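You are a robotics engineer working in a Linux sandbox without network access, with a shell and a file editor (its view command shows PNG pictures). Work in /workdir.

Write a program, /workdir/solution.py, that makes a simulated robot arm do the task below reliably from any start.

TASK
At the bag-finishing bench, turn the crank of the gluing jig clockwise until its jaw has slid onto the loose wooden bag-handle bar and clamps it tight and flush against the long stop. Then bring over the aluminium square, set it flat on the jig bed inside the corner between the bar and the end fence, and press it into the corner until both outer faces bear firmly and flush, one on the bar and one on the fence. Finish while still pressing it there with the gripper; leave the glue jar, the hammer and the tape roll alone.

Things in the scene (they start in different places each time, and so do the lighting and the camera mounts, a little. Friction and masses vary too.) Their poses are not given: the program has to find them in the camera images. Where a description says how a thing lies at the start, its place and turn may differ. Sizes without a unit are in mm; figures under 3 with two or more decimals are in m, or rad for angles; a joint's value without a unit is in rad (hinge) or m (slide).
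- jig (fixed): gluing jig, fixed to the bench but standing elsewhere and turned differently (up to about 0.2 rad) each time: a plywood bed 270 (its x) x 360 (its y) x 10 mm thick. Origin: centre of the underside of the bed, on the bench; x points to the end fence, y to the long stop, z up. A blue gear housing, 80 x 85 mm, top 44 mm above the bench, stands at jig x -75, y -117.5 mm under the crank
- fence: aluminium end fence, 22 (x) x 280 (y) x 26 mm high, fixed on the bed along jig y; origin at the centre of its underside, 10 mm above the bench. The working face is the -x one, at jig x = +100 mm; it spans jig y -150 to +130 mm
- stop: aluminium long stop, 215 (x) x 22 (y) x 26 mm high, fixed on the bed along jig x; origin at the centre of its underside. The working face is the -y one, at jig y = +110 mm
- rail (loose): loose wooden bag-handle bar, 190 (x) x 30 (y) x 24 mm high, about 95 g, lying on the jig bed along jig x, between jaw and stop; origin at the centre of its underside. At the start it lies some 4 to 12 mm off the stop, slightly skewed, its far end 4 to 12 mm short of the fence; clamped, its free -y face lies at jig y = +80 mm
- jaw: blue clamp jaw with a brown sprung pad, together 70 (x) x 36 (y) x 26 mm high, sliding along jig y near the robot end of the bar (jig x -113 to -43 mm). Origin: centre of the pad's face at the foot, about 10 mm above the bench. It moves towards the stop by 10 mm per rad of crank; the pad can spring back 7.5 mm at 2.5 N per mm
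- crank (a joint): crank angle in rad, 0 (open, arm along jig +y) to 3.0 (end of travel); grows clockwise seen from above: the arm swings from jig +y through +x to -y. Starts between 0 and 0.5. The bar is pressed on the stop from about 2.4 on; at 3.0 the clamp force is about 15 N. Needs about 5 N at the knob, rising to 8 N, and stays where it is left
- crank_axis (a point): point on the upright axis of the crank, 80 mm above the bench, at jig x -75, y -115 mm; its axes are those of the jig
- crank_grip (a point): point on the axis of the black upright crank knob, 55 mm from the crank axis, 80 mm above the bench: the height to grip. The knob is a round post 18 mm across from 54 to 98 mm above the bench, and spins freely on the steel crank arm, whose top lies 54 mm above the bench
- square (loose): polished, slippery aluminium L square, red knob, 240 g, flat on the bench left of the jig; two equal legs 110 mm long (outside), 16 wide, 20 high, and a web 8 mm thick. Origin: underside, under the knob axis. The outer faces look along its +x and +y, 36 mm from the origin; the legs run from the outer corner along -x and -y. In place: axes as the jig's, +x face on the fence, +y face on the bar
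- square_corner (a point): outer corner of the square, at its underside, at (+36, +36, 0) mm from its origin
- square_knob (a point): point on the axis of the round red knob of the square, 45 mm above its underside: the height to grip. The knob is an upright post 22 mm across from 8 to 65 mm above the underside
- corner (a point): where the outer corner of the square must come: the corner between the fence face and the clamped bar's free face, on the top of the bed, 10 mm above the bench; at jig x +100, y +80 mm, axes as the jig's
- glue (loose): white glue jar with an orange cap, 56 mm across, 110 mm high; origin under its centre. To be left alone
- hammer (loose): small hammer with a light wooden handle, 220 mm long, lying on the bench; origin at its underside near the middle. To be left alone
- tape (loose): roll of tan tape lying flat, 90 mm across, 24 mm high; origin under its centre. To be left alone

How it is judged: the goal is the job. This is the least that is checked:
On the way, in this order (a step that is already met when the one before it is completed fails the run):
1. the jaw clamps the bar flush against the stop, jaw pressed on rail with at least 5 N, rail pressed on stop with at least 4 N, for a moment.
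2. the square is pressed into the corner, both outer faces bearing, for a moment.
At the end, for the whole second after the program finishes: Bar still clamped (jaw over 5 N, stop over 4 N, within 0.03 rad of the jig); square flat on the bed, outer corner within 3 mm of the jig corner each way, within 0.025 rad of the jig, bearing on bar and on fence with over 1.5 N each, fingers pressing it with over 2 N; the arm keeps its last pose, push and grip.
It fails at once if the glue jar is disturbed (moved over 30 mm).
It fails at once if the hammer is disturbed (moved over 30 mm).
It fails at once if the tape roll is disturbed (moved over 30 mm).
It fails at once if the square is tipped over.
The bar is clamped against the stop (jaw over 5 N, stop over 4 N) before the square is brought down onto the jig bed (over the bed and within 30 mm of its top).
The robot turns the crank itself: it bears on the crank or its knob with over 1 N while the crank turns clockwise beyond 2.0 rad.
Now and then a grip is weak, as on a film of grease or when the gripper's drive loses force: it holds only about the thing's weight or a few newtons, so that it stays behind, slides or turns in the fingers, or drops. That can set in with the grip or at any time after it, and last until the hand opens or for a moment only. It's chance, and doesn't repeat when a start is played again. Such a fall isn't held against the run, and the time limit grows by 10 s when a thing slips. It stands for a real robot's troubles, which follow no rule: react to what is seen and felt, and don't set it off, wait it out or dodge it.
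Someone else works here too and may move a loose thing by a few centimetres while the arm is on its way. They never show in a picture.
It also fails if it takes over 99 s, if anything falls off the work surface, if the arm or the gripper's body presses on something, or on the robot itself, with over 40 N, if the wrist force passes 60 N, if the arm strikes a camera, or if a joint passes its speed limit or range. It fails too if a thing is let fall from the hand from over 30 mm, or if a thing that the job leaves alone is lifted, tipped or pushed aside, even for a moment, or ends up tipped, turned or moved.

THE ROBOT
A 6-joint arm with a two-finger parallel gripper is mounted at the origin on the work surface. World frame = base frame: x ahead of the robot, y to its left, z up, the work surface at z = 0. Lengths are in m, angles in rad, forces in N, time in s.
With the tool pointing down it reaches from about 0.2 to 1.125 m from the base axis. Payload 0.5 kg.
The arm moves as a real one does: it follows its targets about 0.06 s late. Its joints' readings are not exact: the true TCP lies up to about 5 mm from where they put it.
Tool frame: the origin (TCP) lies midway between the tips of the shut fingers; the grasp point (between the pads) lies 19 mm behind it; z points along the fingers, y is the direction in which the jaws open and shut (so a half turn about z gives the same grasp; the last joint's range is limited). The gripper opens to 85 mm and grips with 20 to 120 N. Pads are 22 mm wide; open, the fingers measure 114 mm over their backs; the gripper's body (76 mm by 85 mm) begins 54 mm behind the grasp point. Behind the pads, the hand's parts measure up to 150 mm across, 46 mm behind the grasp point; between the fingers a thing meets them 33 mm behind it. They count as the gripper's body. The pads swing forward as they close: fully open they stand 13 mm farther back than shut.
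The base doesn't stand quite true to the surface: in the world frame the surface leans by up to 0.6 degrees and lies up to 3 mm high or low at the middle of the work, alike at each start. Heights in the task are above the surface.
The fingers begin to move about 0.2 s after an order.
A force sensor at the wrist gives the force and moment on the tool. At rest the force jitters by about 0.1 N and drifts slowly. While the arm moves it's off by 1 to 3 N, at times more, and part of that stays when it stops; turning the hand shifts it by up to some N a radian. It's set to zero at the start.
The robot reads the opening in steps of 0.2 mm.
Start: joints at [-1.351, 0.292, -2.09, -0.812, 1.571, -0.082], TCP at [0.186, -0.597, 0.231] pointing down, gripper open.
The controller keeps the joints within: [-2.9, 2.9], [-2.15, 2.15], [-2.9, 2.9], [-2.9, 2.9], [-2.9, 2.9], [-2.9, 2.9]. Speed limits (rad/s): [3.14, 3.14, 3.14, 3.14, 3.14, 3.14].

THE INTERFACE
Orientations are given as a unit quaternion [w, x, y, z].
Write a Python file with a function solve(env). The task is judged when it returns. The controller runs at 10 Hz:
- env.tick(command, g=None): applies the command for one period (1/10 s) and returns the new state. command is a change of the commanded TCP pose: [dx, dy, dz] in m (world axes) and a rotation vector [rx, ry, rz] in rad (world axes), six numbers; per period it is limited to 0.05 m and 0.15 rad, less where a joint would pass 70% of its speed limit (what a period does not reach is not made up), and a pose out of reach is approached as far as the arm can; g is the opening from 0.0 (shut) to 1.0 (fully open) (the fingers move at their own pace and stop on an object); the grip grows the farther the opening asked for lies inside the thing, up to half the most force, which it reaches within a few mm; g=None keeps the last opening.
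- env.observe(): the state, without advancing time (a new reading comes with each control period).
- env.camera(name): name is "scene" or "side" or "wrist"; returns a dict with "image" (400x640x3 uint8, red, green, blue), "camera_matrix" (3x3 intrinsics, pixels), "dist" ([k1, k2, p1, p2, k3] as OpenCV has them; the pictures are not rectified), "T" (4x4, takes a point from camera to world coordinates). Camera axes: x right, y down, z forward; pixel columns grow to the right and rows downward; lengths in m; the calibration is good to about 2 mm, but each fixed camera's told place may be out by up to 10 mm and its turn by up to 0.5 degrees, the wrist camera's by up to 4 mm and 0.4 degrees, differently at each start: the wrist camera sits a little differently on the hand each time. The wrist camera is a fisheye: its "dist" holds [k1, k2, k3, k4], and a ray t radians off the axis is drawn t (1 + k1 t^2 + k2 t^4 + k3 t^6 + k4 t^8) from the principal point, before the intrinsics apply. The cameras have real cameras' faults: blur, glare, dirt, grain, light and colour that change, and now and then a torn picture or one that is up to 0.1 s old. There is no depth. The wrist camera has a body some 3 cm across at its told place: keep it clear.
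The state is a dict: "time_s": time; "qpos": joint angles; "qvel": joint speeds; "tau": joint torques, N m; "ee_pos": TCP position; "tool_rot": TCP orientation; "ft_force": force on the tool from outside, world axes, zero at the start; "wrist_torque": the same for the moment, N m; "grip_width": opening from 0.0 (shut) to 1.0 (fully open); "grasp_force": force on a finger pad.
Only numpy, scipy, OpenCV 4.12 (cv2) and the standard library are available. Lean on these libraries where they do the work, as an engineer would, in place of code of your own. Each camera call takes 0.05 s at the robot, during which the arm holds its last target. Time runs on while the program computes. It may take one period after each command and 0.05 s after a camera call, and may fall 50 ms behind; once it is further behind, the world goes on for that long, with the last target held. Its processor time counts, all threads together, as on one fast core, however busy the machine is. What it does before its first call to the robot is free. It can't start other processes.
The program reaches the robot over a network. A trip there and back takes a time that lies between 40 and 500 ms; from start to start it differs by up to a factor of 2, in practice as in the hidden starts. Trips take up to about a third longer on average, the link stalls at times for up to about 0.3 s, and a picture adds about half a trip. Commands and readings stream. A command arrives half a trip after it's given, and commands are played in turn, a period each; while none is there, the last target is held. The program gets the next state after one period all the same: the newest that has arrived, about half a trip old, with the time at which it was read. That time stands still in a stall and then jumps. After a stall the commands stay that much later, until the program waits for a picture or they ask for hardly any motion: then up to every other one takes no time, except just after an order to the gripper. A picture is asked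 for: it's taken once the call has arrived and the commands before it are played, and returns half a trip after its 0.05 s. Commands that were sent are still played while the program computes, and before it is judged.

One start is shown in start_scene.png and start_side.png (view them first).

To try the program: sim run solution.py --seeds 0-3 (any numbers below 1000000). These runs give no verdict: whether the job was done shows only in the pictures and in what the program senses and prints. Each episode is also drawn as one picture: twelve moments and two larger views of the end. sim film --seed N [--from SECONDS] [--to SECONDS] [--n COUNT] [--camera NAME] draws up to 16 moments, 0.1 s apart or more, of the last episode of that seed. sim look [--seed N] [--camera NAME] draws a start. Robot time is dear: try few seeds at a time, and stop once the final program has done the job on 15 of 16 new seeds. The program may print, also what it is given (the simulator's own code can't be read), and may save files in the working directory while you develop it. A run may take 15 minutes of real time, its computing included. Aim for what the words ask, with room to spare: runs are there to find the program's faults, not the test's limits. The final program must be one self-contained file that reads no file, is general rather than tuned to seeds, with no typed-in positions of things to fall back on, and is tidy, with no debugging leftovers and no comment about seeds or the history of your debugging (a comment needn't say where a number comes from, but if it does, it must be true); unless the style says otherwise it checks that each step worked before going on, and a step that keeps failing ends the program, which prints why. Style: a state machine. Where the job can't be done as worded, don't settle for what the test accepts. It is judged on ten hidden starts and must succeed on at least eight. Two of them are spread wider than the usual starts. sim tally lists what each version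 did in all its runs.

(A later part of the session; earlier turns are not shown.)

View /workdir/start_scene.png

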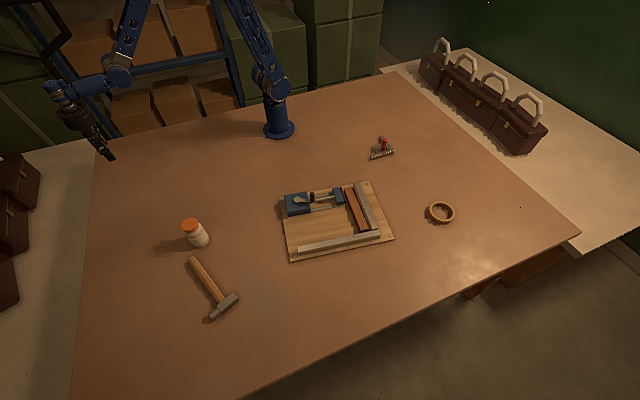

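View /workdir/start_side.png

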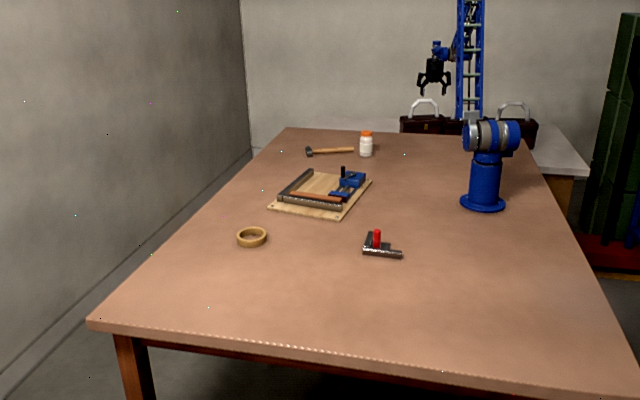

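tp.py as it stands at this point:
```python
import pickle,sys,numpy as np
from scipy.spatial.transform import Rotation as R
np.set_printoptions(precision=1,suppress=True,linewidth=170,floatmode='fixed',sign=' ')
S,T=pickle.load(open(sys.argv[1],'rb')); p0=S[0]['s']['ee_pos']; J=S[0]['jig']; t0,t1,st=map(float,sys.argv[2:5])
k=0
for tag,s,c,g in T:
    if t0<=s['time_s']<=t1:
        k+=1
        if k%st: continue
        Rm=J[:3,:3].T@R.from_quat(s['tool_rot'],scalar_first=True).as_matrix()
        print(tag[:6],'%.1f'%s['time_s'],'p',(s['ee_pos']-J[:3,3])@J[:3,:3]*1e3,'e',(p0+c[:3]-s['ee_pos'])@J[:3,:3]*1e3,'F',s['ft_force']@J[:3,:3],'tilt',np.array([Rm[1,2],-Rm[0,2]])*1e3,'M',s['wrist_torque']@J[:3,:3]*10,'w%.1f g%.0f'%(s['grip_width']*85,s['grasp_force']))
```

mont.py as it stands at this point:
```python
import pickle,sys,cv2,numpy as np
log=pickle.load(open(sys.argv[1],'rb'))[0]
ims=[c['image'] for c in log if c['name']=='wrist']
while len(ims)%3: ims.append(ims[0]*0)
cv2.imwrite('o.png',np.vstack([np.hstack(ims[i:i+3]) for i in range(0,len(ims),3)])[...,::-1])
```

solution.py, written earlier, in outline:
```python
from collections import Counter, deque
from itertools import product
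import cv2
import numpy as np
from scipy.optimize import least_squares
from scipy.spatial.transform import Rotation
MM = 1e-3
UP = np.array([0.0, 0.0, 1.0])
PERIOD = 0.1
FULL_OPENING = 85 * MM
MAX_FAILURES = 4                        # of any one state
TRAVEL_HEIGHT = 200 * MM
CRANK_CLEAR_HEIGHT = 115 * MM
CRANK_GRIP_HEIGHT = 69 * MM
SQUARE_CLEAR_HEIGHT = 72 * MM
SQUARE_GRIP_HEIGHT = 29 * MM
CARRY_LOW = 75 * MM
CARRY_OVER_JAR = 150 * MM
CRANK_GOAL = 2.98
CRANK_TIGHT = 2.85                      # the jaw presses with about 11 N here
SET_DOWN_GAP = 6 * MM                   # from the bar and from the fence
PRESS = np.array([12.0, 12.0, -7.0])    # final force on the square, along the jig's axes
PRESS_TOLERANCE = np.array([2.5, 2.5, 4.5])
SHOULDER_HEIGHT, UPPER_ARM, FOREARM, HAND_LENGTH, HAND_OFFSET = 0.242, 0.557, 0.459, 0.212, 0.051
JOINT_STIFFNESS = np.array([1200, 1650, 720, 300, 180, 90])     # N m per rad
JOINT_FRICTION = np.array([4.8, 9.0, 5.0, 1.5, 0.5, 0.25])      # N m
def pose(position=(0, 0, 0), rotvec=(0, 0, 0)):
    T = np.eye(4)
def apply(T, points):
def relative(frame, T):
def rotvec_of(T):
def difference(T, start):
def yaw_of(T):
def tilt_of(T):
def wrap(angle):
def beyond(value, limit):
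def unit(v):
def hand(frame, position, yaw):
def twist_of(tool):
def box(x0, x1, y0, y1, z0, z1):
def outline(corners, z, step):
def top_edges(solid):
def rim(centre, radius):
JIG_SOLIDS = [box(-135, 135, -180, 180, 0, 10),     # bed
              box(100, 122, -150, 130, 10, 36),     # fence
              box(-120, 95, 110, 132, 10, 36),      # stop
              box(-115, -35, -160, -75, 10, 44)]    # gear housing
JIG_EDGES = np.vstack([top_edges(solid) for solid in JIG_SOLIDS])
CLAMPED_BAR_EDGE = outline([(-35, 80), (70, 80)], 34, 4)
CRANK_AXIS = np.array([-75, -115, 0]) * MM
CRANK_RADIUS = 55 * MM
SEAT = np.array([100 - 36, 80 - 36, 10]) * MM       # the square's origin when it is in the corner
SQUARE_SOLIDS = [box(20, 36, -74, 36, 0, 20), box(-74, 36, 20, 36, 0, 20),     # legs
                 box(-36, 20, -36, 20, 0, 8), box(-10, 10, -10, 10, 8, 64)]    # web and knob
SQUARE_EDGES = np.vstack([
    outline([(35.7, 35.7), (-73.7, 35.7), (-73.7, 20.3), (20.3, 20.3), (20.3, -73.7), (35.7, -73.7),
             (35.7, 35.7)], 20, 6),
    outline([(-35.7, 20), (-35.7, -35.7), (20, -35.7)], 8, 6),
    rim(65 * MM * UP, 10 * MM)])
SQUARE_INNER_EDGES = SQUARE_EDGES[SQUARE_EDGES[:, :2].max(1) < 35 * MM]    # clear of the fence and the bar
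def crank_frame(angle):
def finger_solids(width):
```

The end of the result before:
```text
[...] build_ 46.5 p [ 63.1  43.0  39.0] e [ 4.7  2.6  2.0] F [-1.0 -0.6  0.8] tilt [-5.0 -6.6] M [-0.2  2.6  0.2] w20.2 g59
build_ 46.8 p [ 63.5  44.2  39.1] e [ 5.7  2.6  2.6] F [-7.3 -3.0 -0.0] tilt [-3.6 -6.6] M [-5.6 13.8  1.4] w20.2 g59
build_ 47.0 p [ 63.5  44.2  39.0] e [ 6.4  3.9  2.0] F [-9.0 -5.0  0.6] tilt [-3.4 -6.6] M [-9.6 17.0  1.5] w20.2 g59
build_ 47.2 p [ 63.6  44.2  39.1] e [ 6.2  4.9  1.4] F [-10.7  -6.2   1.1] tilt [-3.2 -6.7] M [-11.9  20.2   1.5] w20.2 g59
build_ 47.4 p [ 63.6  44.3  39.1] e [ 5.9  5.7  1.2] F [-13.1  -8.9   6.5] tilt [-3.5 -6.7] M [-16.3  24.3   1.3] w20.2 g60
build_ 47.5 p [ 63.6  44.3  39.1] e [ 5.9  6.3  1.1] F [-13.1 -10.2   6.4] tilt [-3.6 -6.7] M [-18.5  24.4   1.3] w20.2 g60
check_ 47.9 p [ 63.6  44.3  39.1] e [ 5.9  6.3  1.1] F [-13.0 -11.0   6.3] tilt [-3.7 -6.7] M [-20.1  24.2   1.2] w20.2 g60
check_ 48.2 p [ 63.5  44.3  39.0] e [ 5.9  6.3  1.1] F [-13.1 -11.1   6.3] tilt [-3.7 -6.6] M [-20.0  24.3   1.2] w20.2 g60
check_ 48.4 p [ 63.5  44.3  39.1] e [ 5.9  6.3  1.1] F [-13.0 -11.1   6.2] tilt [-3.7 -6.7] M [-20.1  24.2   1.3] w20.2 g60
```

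```bash
cd /workdir; python3 tp.py data/d_01910.pkl 37.5 55 4 | cut -c1-150; python3 mont.py data/d_01910.pkl; python3 -c "
import cv2; i=cv2.imread('o.png'); cv2.imwrite('o.png',i[800:2000])"
```

View /workdir/o.png

```text
grip_s 38.0 p [-45.7 350.2  27.8] e [ 0.2  0.6 -0.6] F [ 1.1 -0.8 -0.1] tilt [-0.1  3.1] M [-0.3 -0.5  0.1] w60.7 g0
grip_s 38.5 p [-45.5 350.3  28.1] e [-0.0  0.4 -0.9] F [-1.0 -0.7  5.7] tilt [ 1.1  2.5] M [-0.5  3.6  0.2] w20.4 g59
lift_s 38.8 p [-45.5 350.3  28.1] e [  0.3   0.4  10.9] F [ 1.8  0.3  0.3] tilt [ 0.9  3.0] M [ 1.6 -1.6  0.1] w20.4 g59
lift_s 39.2 p [-45.6 349.8  45.0] e [ 0.4  0.9  0.2] F [ 1.1 -0.7 -1.7] tilt [ 0.2  4.4] M [-0.4 -0.6  0.3] w20.4 g59
carry_ 39.9 p [-45.8 349.5  48.7] e [  0.6   1.3  14.9] F [ 0.9 -0.7 -2.7] tilt [-0.7  5.0] M [-0.5 -0.5  0.2] w20.4 g59
carry_ 40.3 p [-44.8 349.5  87.3] e [-0.3  1.4 15.0] F [ 1.3 -0.9 -2.4] tilt [-0.4  4.4] M [-0.6 -0.5  0.2] w20.4 g59
carry_ 40.7 p [-44.3 349.5 106.4] e [-0.0 -1.1 -1.8] F [ 1.5 -0.4 -2.1] tilt [-0.3  4.2] M [-0.3 -1.0  0.2] w20.4 g59
carry_ 41.0 p [-42.4 346.0 106.3] e [ 1.6 -8.4 -1.8] F [ 1.1 -0.8 -2.1] tilt [-0.4  4.2] M [-0.4 -0.5  0.3] w20.4 g59
carry_ 41.5 p [-35.2 331.0 105.7] e [  0.6 -12.2  -1.2] F [ 1.4 -0.3 -2.4] tilt [-1.9  6.9] M [-0.4 -0.7  0.3] w20.4 g59
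carry_ 41.9 p [-27.5 308.0 106.1] e [  1.4 -14.9  -1.5] F [ 1.0 -0.9 -2.2] tilt [-4.0 11.2] M [-0.6 -0.6  0.4] w20.4 g59
carry_ 42.2 p [-18.5 280.7 106.1] e [  2.7 -19.0  -1.5] F [ 0.5 -1.2 -2.7] tilt [-4.9 16.5] M [-0.5 -0.7  0.6] w20.4 g59
carry_ 42.7 p [ -7.0 245.8 106.1] e [  2.7 -19.2  -1.6] F [ 0.6 -1.1 -2.4] tilt [-0.9 22.0] M [-0.6 -0.4  0.7] w20.4 g59
carry_ 43.1 p [   4.3  208.4  105.8] e [  3.5 -18.7  -1.2] F [ 0.2 -0.8 -2.0] tilt [  5.8  24.6] M [-0.9 -0.2  0.7] w20.4 g59
carry_ 43.5 p [  13.0  172.4  105.5] e [  6.8 -19.3  -1.0] F [-0.2 -1.3 -1.9] tilt [ 11.6  25.1] M [-0.9 -0.2  0.6] w20.4 g59
carry_ 43.8 p [  23.3  138.0  107.6] e [  7.8 -19.2  -3.0] F [ 0.5 -1.6 -2.2] tilt [ 14.7  17.3] M [-1.0  0.3  0.5] w20.4 g59
carry_ 44.3 p [  35.3  103.9  110.3] e [  5.6 -15.1  -5.7] F [-0.7 -1.3 -2.1] tilt [ 14.7   4.1] M [-0.7  0.3  0.2] w20.4 g59
carry_ 44.6 p [  44.1   77.8  110.4] e [  4.8 -13.3  -5.8] F [-0.4 -0.7 -1.9] tilt [10.6 -2.5] M [-0.4  0.4  0.3] w20.4 g59
carry_ 45.1 p [  52.0   56.0  110.9] e [ 2.5 -8.4 -6.3] F [-0.8 -0.2 -2.4] tilt [ 3.9 -9.1] M [-0.3  0.6  0.2] w20.4 g59
carry_ 45.5 p [  56.7   42.8  110.6] e [ 0.6 -3.9 -6.0] F [-0.0 -0.2 -1.8] tilt [ -1.4 -11.0] M [-0.2  0.6  0.3] w20.4 g59
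carry_ 45.9 p [  57.8   37.4  105.7] e [-0.1  0.5 -1.2] F [ 0.0 -0.3 -2.0] tilt [-3.8 -4.1] M [-0.1  0.4  0.0] w20.4 g59
set_sq 46.5 p [  57.6   37.3  102.0] e [  0.8   0.3 -11.5] F [-0.8  0.0 -1.8] tilt [-3.8 -1.1] M [ 0.0  0.6  0.1] w20.4 g59
set_sq 47.0 p [ 60.7  37.0  78.5] e [-1.5  0.4 -2.1] F [-0.3 -0.1 -2.6] tilt [-4.2 -4.5] M [ 0.3  0.4  0.2] w20.4 g59
set_sq 47.5 p [ 59.3  36.5  76.6] e [-0.1  1.0 -0.7] F [-0.2  0.0 -2.0] tilt [-4.0 -2.8] M [ 0.2  0.3  0.1] w20.4 g59
set_sq 48.0 p [ 60.2  36.4  76.0] e [ -1.0   1.0 -10.0] F [-0.2 -0.1 -1.8] tilt [-4.5 -7.6] M [ 0.1  0.4  0.2] w20.4 g59
set_sq 48.4 p [ 59.3  36.5  60.4] e [-0.1  0.9 -8.2] F [-0.4 -0.4 -2.3] tilt [-4.1 -3.9] M [-0.1  0.2 -0.0] w20.4 g59
set_sq 48.8 p [ 59.3  36.5  49.6] e [-0.1  1.0 -1.9] F [-0.2 -0.4 -2.3] tilt [-4.1 -3.5] M [-0.1  0.3  0.1] w20.4 g59
set_sq 49.2 p [ 59.4  36.5  48.1] e [-0.3  1.0 -2.0] F [-0.2 -0.3 -2.1] tilt [-4.1 -4.0] M [-0.2  0.3  0.1] w20.4 g59
set_sq 49.6 p [ 59.4  36.5  46.3] e [-0.3  1.0 -1.9] F [-0.4 -0.4 -2.2] tilt [-4.1 -4.0] M [-0.2  0.6  0.2] w20.4 g59
set_sq 50.0 p [ 59.5  36.5  44.8] e [-0.4  1.0 -2.0] F [-0.2 -0.4 -1.8] tilt [-4.2 -4.2] M [-0.1  0.2  0.2] w20.4 g59
set_sq 50.4 p [ 58.9  36.5  42.9] e [ 0.1  0.9 -1.7] F [-0.5 -0.4 -1.9] tilt [-4.1 -3.3] M [-0.0  0.2 -0.1] w20.4 g59
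set_sq 50.8 p [ 58.9  36.4  41.4] e [ 0.1  1.0 -1.7] F [-0.1 -0.3 -2.1] tilt [-4.5 -3.4] M [-0.1  0.3  0.0] w20.4 g59
set_sq 51.2 p [ 58.9  37.0  39.8] e [ 0.1  0.4 -1.8] F [-0.2 -0.4 -2.2] tilt [-4.5 -3.4] M [-0.1  0.3  0.2] w20.4 g59
set_sq 51.6 p [ 59.1  37.1  38.5] e [-0.2  0.4 -2.1] F [-0.6 -0.5  0.0] tilt [-4.6 -4.2] M [-0.2  2.2  0.5] w20.4 g59
press_ 52.0 p [ 59.5  37.0  37.8] e [ 1.3  2.3 -1.6] F [-0.3 -1.4  5.5] tilt [-4.8 -5.7] M [-0.4  5.8  0.8] w20.4 g60
press_ 52.4 p [ 61.4  39.5  37.6] e [ 3.5  3.7 -1.1] F [-2.1 -2.0  6.1] tilt [-4.7 -5.6] M [-1.8 10.3  1.6] w20.4 g60
build_ 52.8 p [ 63.5  41.8  37.5] e [ 5.2  3.4  2.3] F [-3.4 -3.0  5.6] tilt [-4.7 -4.9] M [-3.6 12.3  0.7] w20.4 g60
build_ 53.2 p [ 63.7  43.2  37.6] e [ 7.3  4.2  4.0] F [-6.3 -4.0  4.4] tilt [-2.9 -5.2] M [-6.5 17.9 -1.0] w20.4 g60
build_ 53.6 p [ 63.8  43.9  37.6] e [ 8.7  5.5  4.8] F [-8.9 -6.5  4.2] tilt [-2.2 -5.2] M [-11.2  22.5  -1.1] w20.4 g60
build_ 54.0 p [ 63.8  43.9  37.6] e [ 9.5  6.8  5.3] F [-9.8 -9.1  3.0] tilt [-2.2 -5.5] M [-15.7  24.6  -1.1] w20.4 g60
build_ 54.4 p [ 63.8  43.9  37.6] e [ 9.6  7.2  5.3] F [-10.3  -9.4   2.5] tilt [-2.1 -5.7] M [-16.8  25.7  -1.1] w20.4 g60
```

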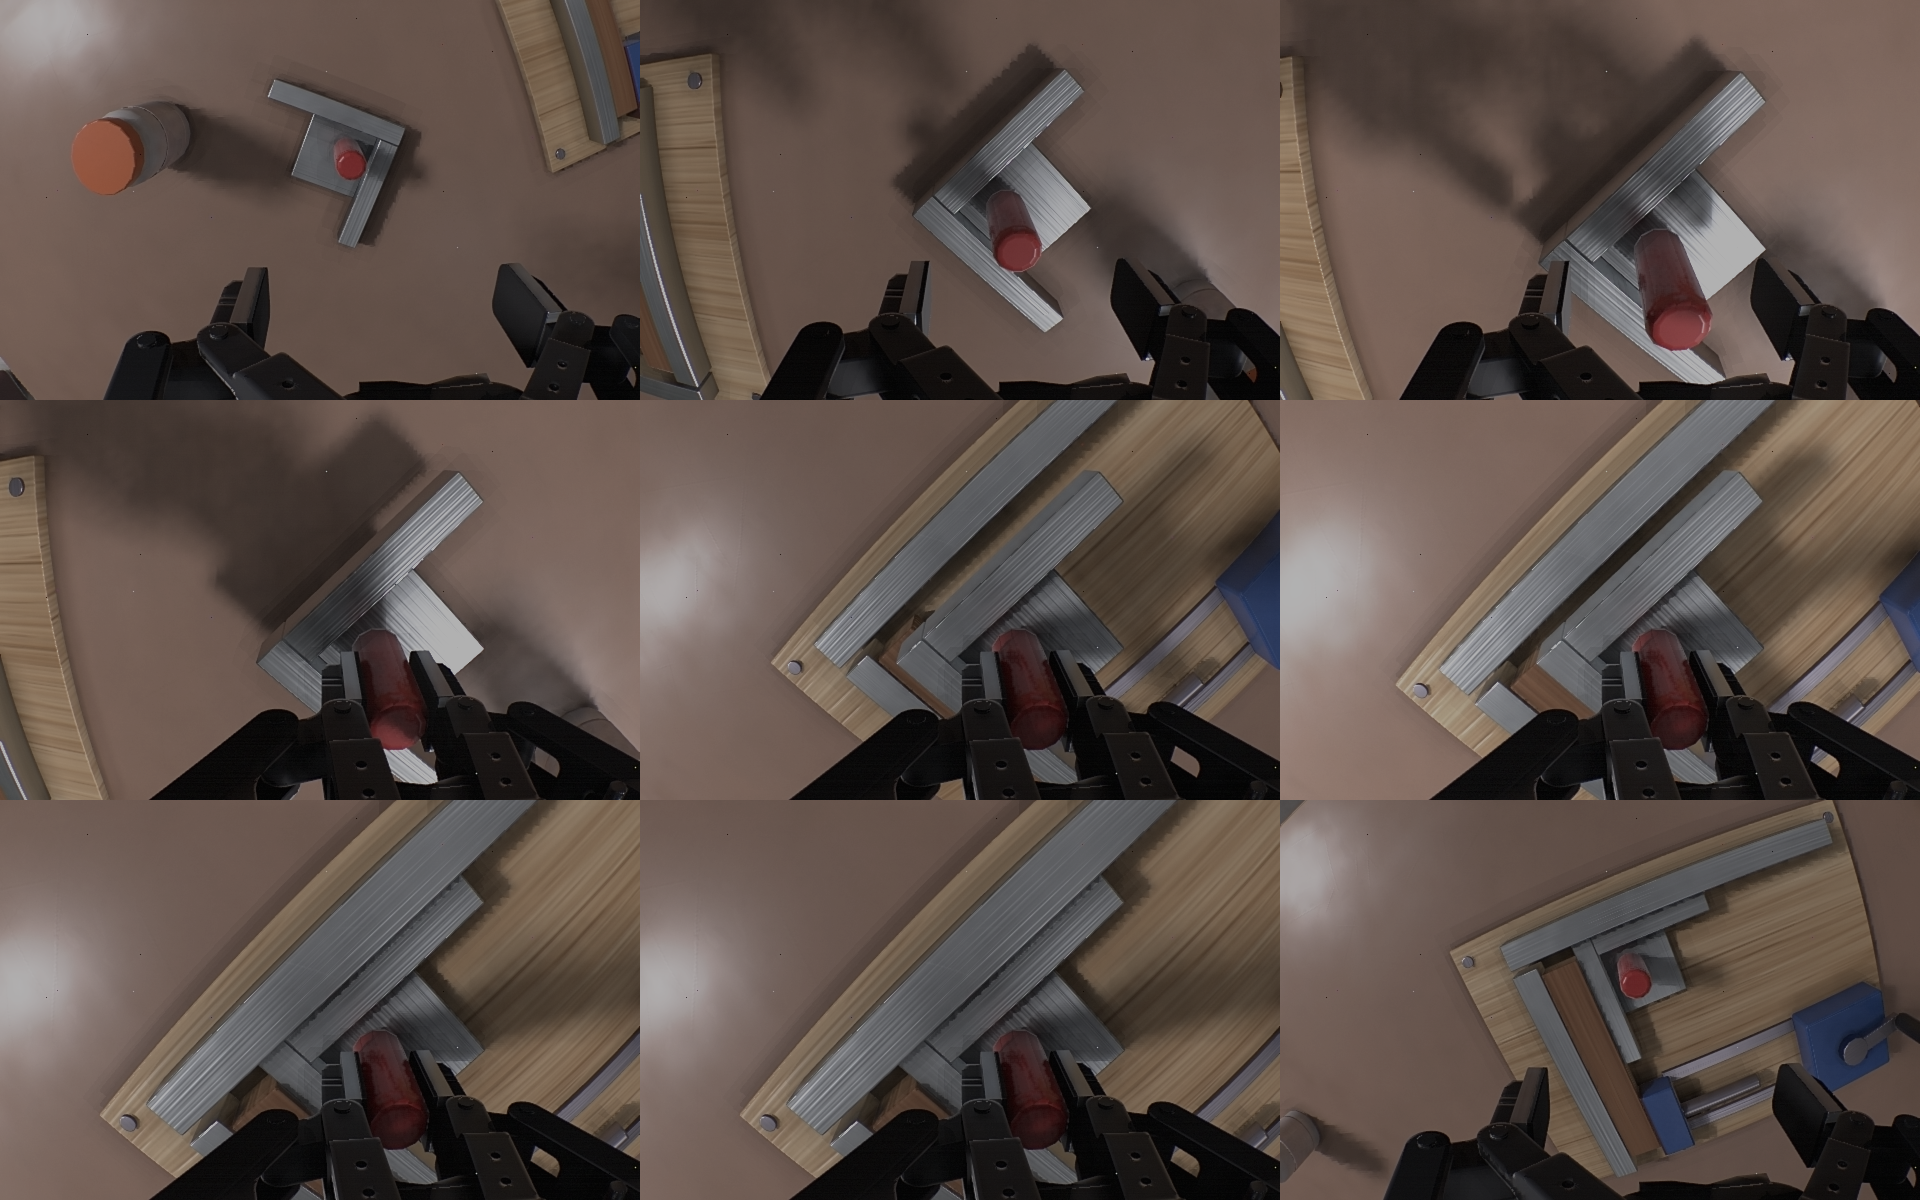

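```bash
cd /workdir; cat > t3.py <<'E'
import pickle,glob
from solution import *
np.set_printoptions(precision=1,suppress=True,linewidth=170,floatmode='fixed',sign=' ')
L=[(36,36),(-74,36),(-74,20)]; 
foot=np.vstack([outline([(20,-36),(20,-74),(36,-74),(36,36),(-74,36),(-74,20),(-36,20),(-36,-36),(20,-36)],0,6),outline([(-36,20),(20,20),(20,-36)],8,6),rim(8*MM*UP,11*MM)])
models={'top':SQUARE_EDGES,'all':np.vstack([SQUARE_EDGES,foot])}
rng=np.random.default_rng(0)
for f in sorted(glob.glob('data/d_*')):
    S,T=pickle.load(open(f,'rb')); M=S[0]['mount']; print(f)
    for c in S:
        if c['tag'] not in('grip_square','lift_square','carry_square','set_square_down','check_seat'): continue
        s=c['s']; tool=pose(s['ee_pos'],Rotation.from_quat(s['tool_rot'],scalar_first=True).as_rotvec())
        p=Picture(c,tool,s['grip_width']*.085).correct(M); o=c['tag'][:5]
        for n,E in models.items():
            best=[]
            for yaw in (-1,3,1):
                G=np.linalg.inv(hand(np.eye(4),(0,0,.029),yaw*np.pi/4))
                best.append((fit([p],E,SQUARE_SOLIDS,tool@G,[.002,.002,.001,0,0,.03],(8,5,3,2))[1],yaw))
            G=np.linalg.inv(hand(np.eye(4),(0,0,.029),max(best)[1]*np.pi/4)); X=[]
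            for k in range(8):
                H,q=fit([p],E,SQUARE_SOLIDS,tool@G@pose(rng.normal(size=3)*[.001,.001,.0015],[0,0,rng.normal()*.008]),[.002,.002,.001,0,0,.03],(8,5,3,2))
                d=relative(tool@G,H); X.append([*d[:3,3]*1e3,yaw_of(d)*1e3,q*10])
            o+='  %s %s sd %s wrong %.2f'%(n,np.mean(X,0),np.std(X,0)[2:4],sorted(best)[1][0])
        print(o)
E
python3 t3.py
```

```text
data/d_01910.pkl
grip_  top [-0.6 -0.4 -0.0  4.1 10.0] sd [ 0.1  0.2] wrong 0.86  all [-0.5 -0.3 -0.2  0.2 10.0] sd [ 0.1  0.1] wrong 0.89
lift_  top [ 0.4  0.0 -0.3 -1.0 10.0] sd [ 0.2  0.4] wrong 0.83  all [ 0.4  0.2 -0.3 -1.1 10.0] sd [ 0.4  0.1] wrong 0.79
carry  top [-0.6  0.4 -3.6 -3.1  9.1] sd [ 1.4  1.4] wrong 0.83  all [-0.1  0.4 -1.9 -4.0  9.4] sd [ 0.5  0.3] wrong 0.74
set_s  top [-0.8  0.4 -4.9 -1.4  8.9] sd [ 1.2  0.9] wrong 0.89  all [ 0.4  0.5 -1.3 -2.4  9.4] sd [ 0.2  0.0] wrong 0.81
check  top [-0.9  0.3 -3.1 -1.2  9.3] sd [ 1.3  0.2] wrong 0.89  all [-0.4  0.3 -1.0  0.7  7.7] sd [ 1.6  3.5] wrong 0.72
check  top [-0.5  0.2 -1.4 -1.0  9.8] sd [ 1.5  0.1] wrong 0.89  all [-0.2  0.3 -0.5  1.1  7.7] sd [ 1.3  3.3] wrong 0.76
grip_  top [-0.6  0.4 -1.7  1.4  9.9] sd [ 0.5  0.1] wrong 0.90  all [-0.5  1.0 -1.6  5.2  8.1] sd [ 0.2  1.6] wrong 0.75
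check  top [-1.4  0.9 -3.5  0.7  9.6] sd [ 2.0  0.1] wrong 0.80  all [-0.8  1.0 -1.5  7.9  7.8] sd [ 1.7  3.1] wrong 0.79
data/d_72624.pkl
grip_  top [-0.8  0.8 -2.3  3.1  9.7] sd [ 0.1  0.5] wrong 0.78  all [-0.9  1.0 -2.5  3.4  9.5] sd [ 0.0  0.0] wrong 0.69
lift_  top [-1.3  0.0 -3.9 -2.9  9.5] sd [ 0.1  0.1] wrong 0.81  all [-1.1  0.4 -1.6  1.9  8.9] sd [ 0.0  0.0] wrong 0.72
carry  top [-0.4  0.8 -1.1  1.9  9.8] sd [ 1.0  0.6] wrong 0.70  all [-0.9  0.9 -0.9  1.9  8.6] sd [ 0.3  2.1] wrong 0.81
set_s  top [ 0.4  0.6 -1.8 -0.7  8.8] sd [ 0.1  1.1] wrong 0.81  all [-1.5  1.0 -2.8  4.0  9.3] sd [ 0.0  0.2] wrong 0.82
grip_  top [-0.9 -1.7 -2.8  0.4  8.8] sd [ 0.0  0.1] wrong 0.85  all [-1.7  1.5 -2.8  2.6  7.8] sd [ 0.0  0.3] wrong 0.61
check  top [-2.6  0.5 -4.3  8.1  8.6] sd [ 3.0  0.4] wrong 0.69  all [-1.7  0.7 -1.2 -0.5  7.1] sd [ 0.9  2.0] wrong 0.58
data/d_81737.pkl
grip_  top [-1.1 -1.9 -2.8 -8.2  9.4] sd [ 0.0  0.1] wrong 0.60  all [-0.8 -0.7 -0.6 -7.7  9.1] sd [ 0.6  1.4] wrong 0.71
lift_  top [ -0.2  -1.3  -0.4 -13.1   9.1] sd [ 1.5  0.8] wrong 0.58  all [-0.6 -1.1 -0.1 -7.5  9.2] sd [ 0.3  0.1] wrong 0.72
carry  top [-0.9  0.1  0.8 -2.5  9.6] sd [ 0.3  0.1] wrong 0.63  all [-0.9 -0.9 -1.5 -4.5  9.6] sd [ 0.3  0.3] wrong 0.73
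set_s  top [ 0.2 -0.0  1.3 -4.9  9.6] sd [ 0.4  0.2] wrong 0.64  all [-0.6 -0.9 -1.2 -0.7  9.2] sd [ 0.8  1.1] wrong 0.68
grip_  top [-1.1  0.9 -1.9  3.7  9.8] sd [ 0.1  0.6] wrong 0.81  all [-0.9  0.9 -1.9 -2.2  8.5] sd [ 0.1  0.2] wrong 0.65
grip_  top [-1.1  0.5 -1.7  2.4  9.9] sd [ 0.2  0.2] wrong 0.81  all [-1.0  1.1 -2.0 -2.3  8.0] sd [ 0.1  0.1] wrong 0.62
check  top [-1.8  0.6 -2.9 -0.3  9.2] sd [ 0.1  0.0] wrong 0.81  all [-1.8  0.8 -3.1 -1.6  8.1] sd [ 0.0  0.1] wrong 0.59
data/d_94640.pkl
grip_  top [ 1.1 -0.1  0.4  2.0  9.7] sd [ 0.0  0.1] wrong 0.61  all [ 0.2 -0.1 -0.4  2.3  9.4] sd [ 0.5  0.6] wrong 0.73
lift_  top [ 0.8 -0.4 -0.5  0.2  9.7] sd [ 0.3  0.3] wrong 0.66  all [ 0.3 -0.2  0.2  0.8  7.8] sd [ 0.8  0.2] wrong 0.62
carry  top [-0.5 -0.0 -1.8  4.7  9.7] sd [ 0.1  0.0] wrong 0.85  all [-0.1 -0.0 -1.3  1.3  9.9] sd [ 0.0  0.0] wrong 0.72
set_s  top [ 0.1 -0.2 -1.6 11.0  9.9] sd [ 0.1  0.1] wrong 0.78  all [-0.1  0.1 -2.0  3.8  9.6] sd [ 0.1  0.7] wrong 0.73
check  top [-0.8 -0.3 -2.1 12.1  9.3] sd [ 0.1  0.0] wrong 0.78  all [-1.1 -0.1 -2.2  9.9  8.4] sd [  1.1  10.4] wrong 0.66
data/d_95893.pkl
grip_  top [ 0.4  1.0 -0.2  0.1 10.0] sd [ 0.0  0.1] wrong 0.71  all [ 0.2  1.0 -0.5  1.9  9.6] sd [ 0.1  0.1] wrong 0.70
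lift_  top [-0.1  0.5 -1.2 -0.8 10.0] sd [ 0.3  0.4] wrong 0.77  all [-0.5  0.7 -2.1  1.8  9.2] sd [ 0.5  0.6] wrong 0.64
carry  top [ 0.1  0.5 -1.2 -1.1  9.8] sd [ 0.0  0.0] wrong 0.77  all [-0.1  0.6 -1.4 -1.4  9.7] sd [ 0.1  1.7] wrong 0.70
check  top [-1.4  0.4 -2.5  5.3  8.9] sd [ 2.1  0.3] wrong 0.71  all [-1.4  0.6 -2.3  6.0  7.3] sd [ 0.2  0.3] wrong 0.52
```

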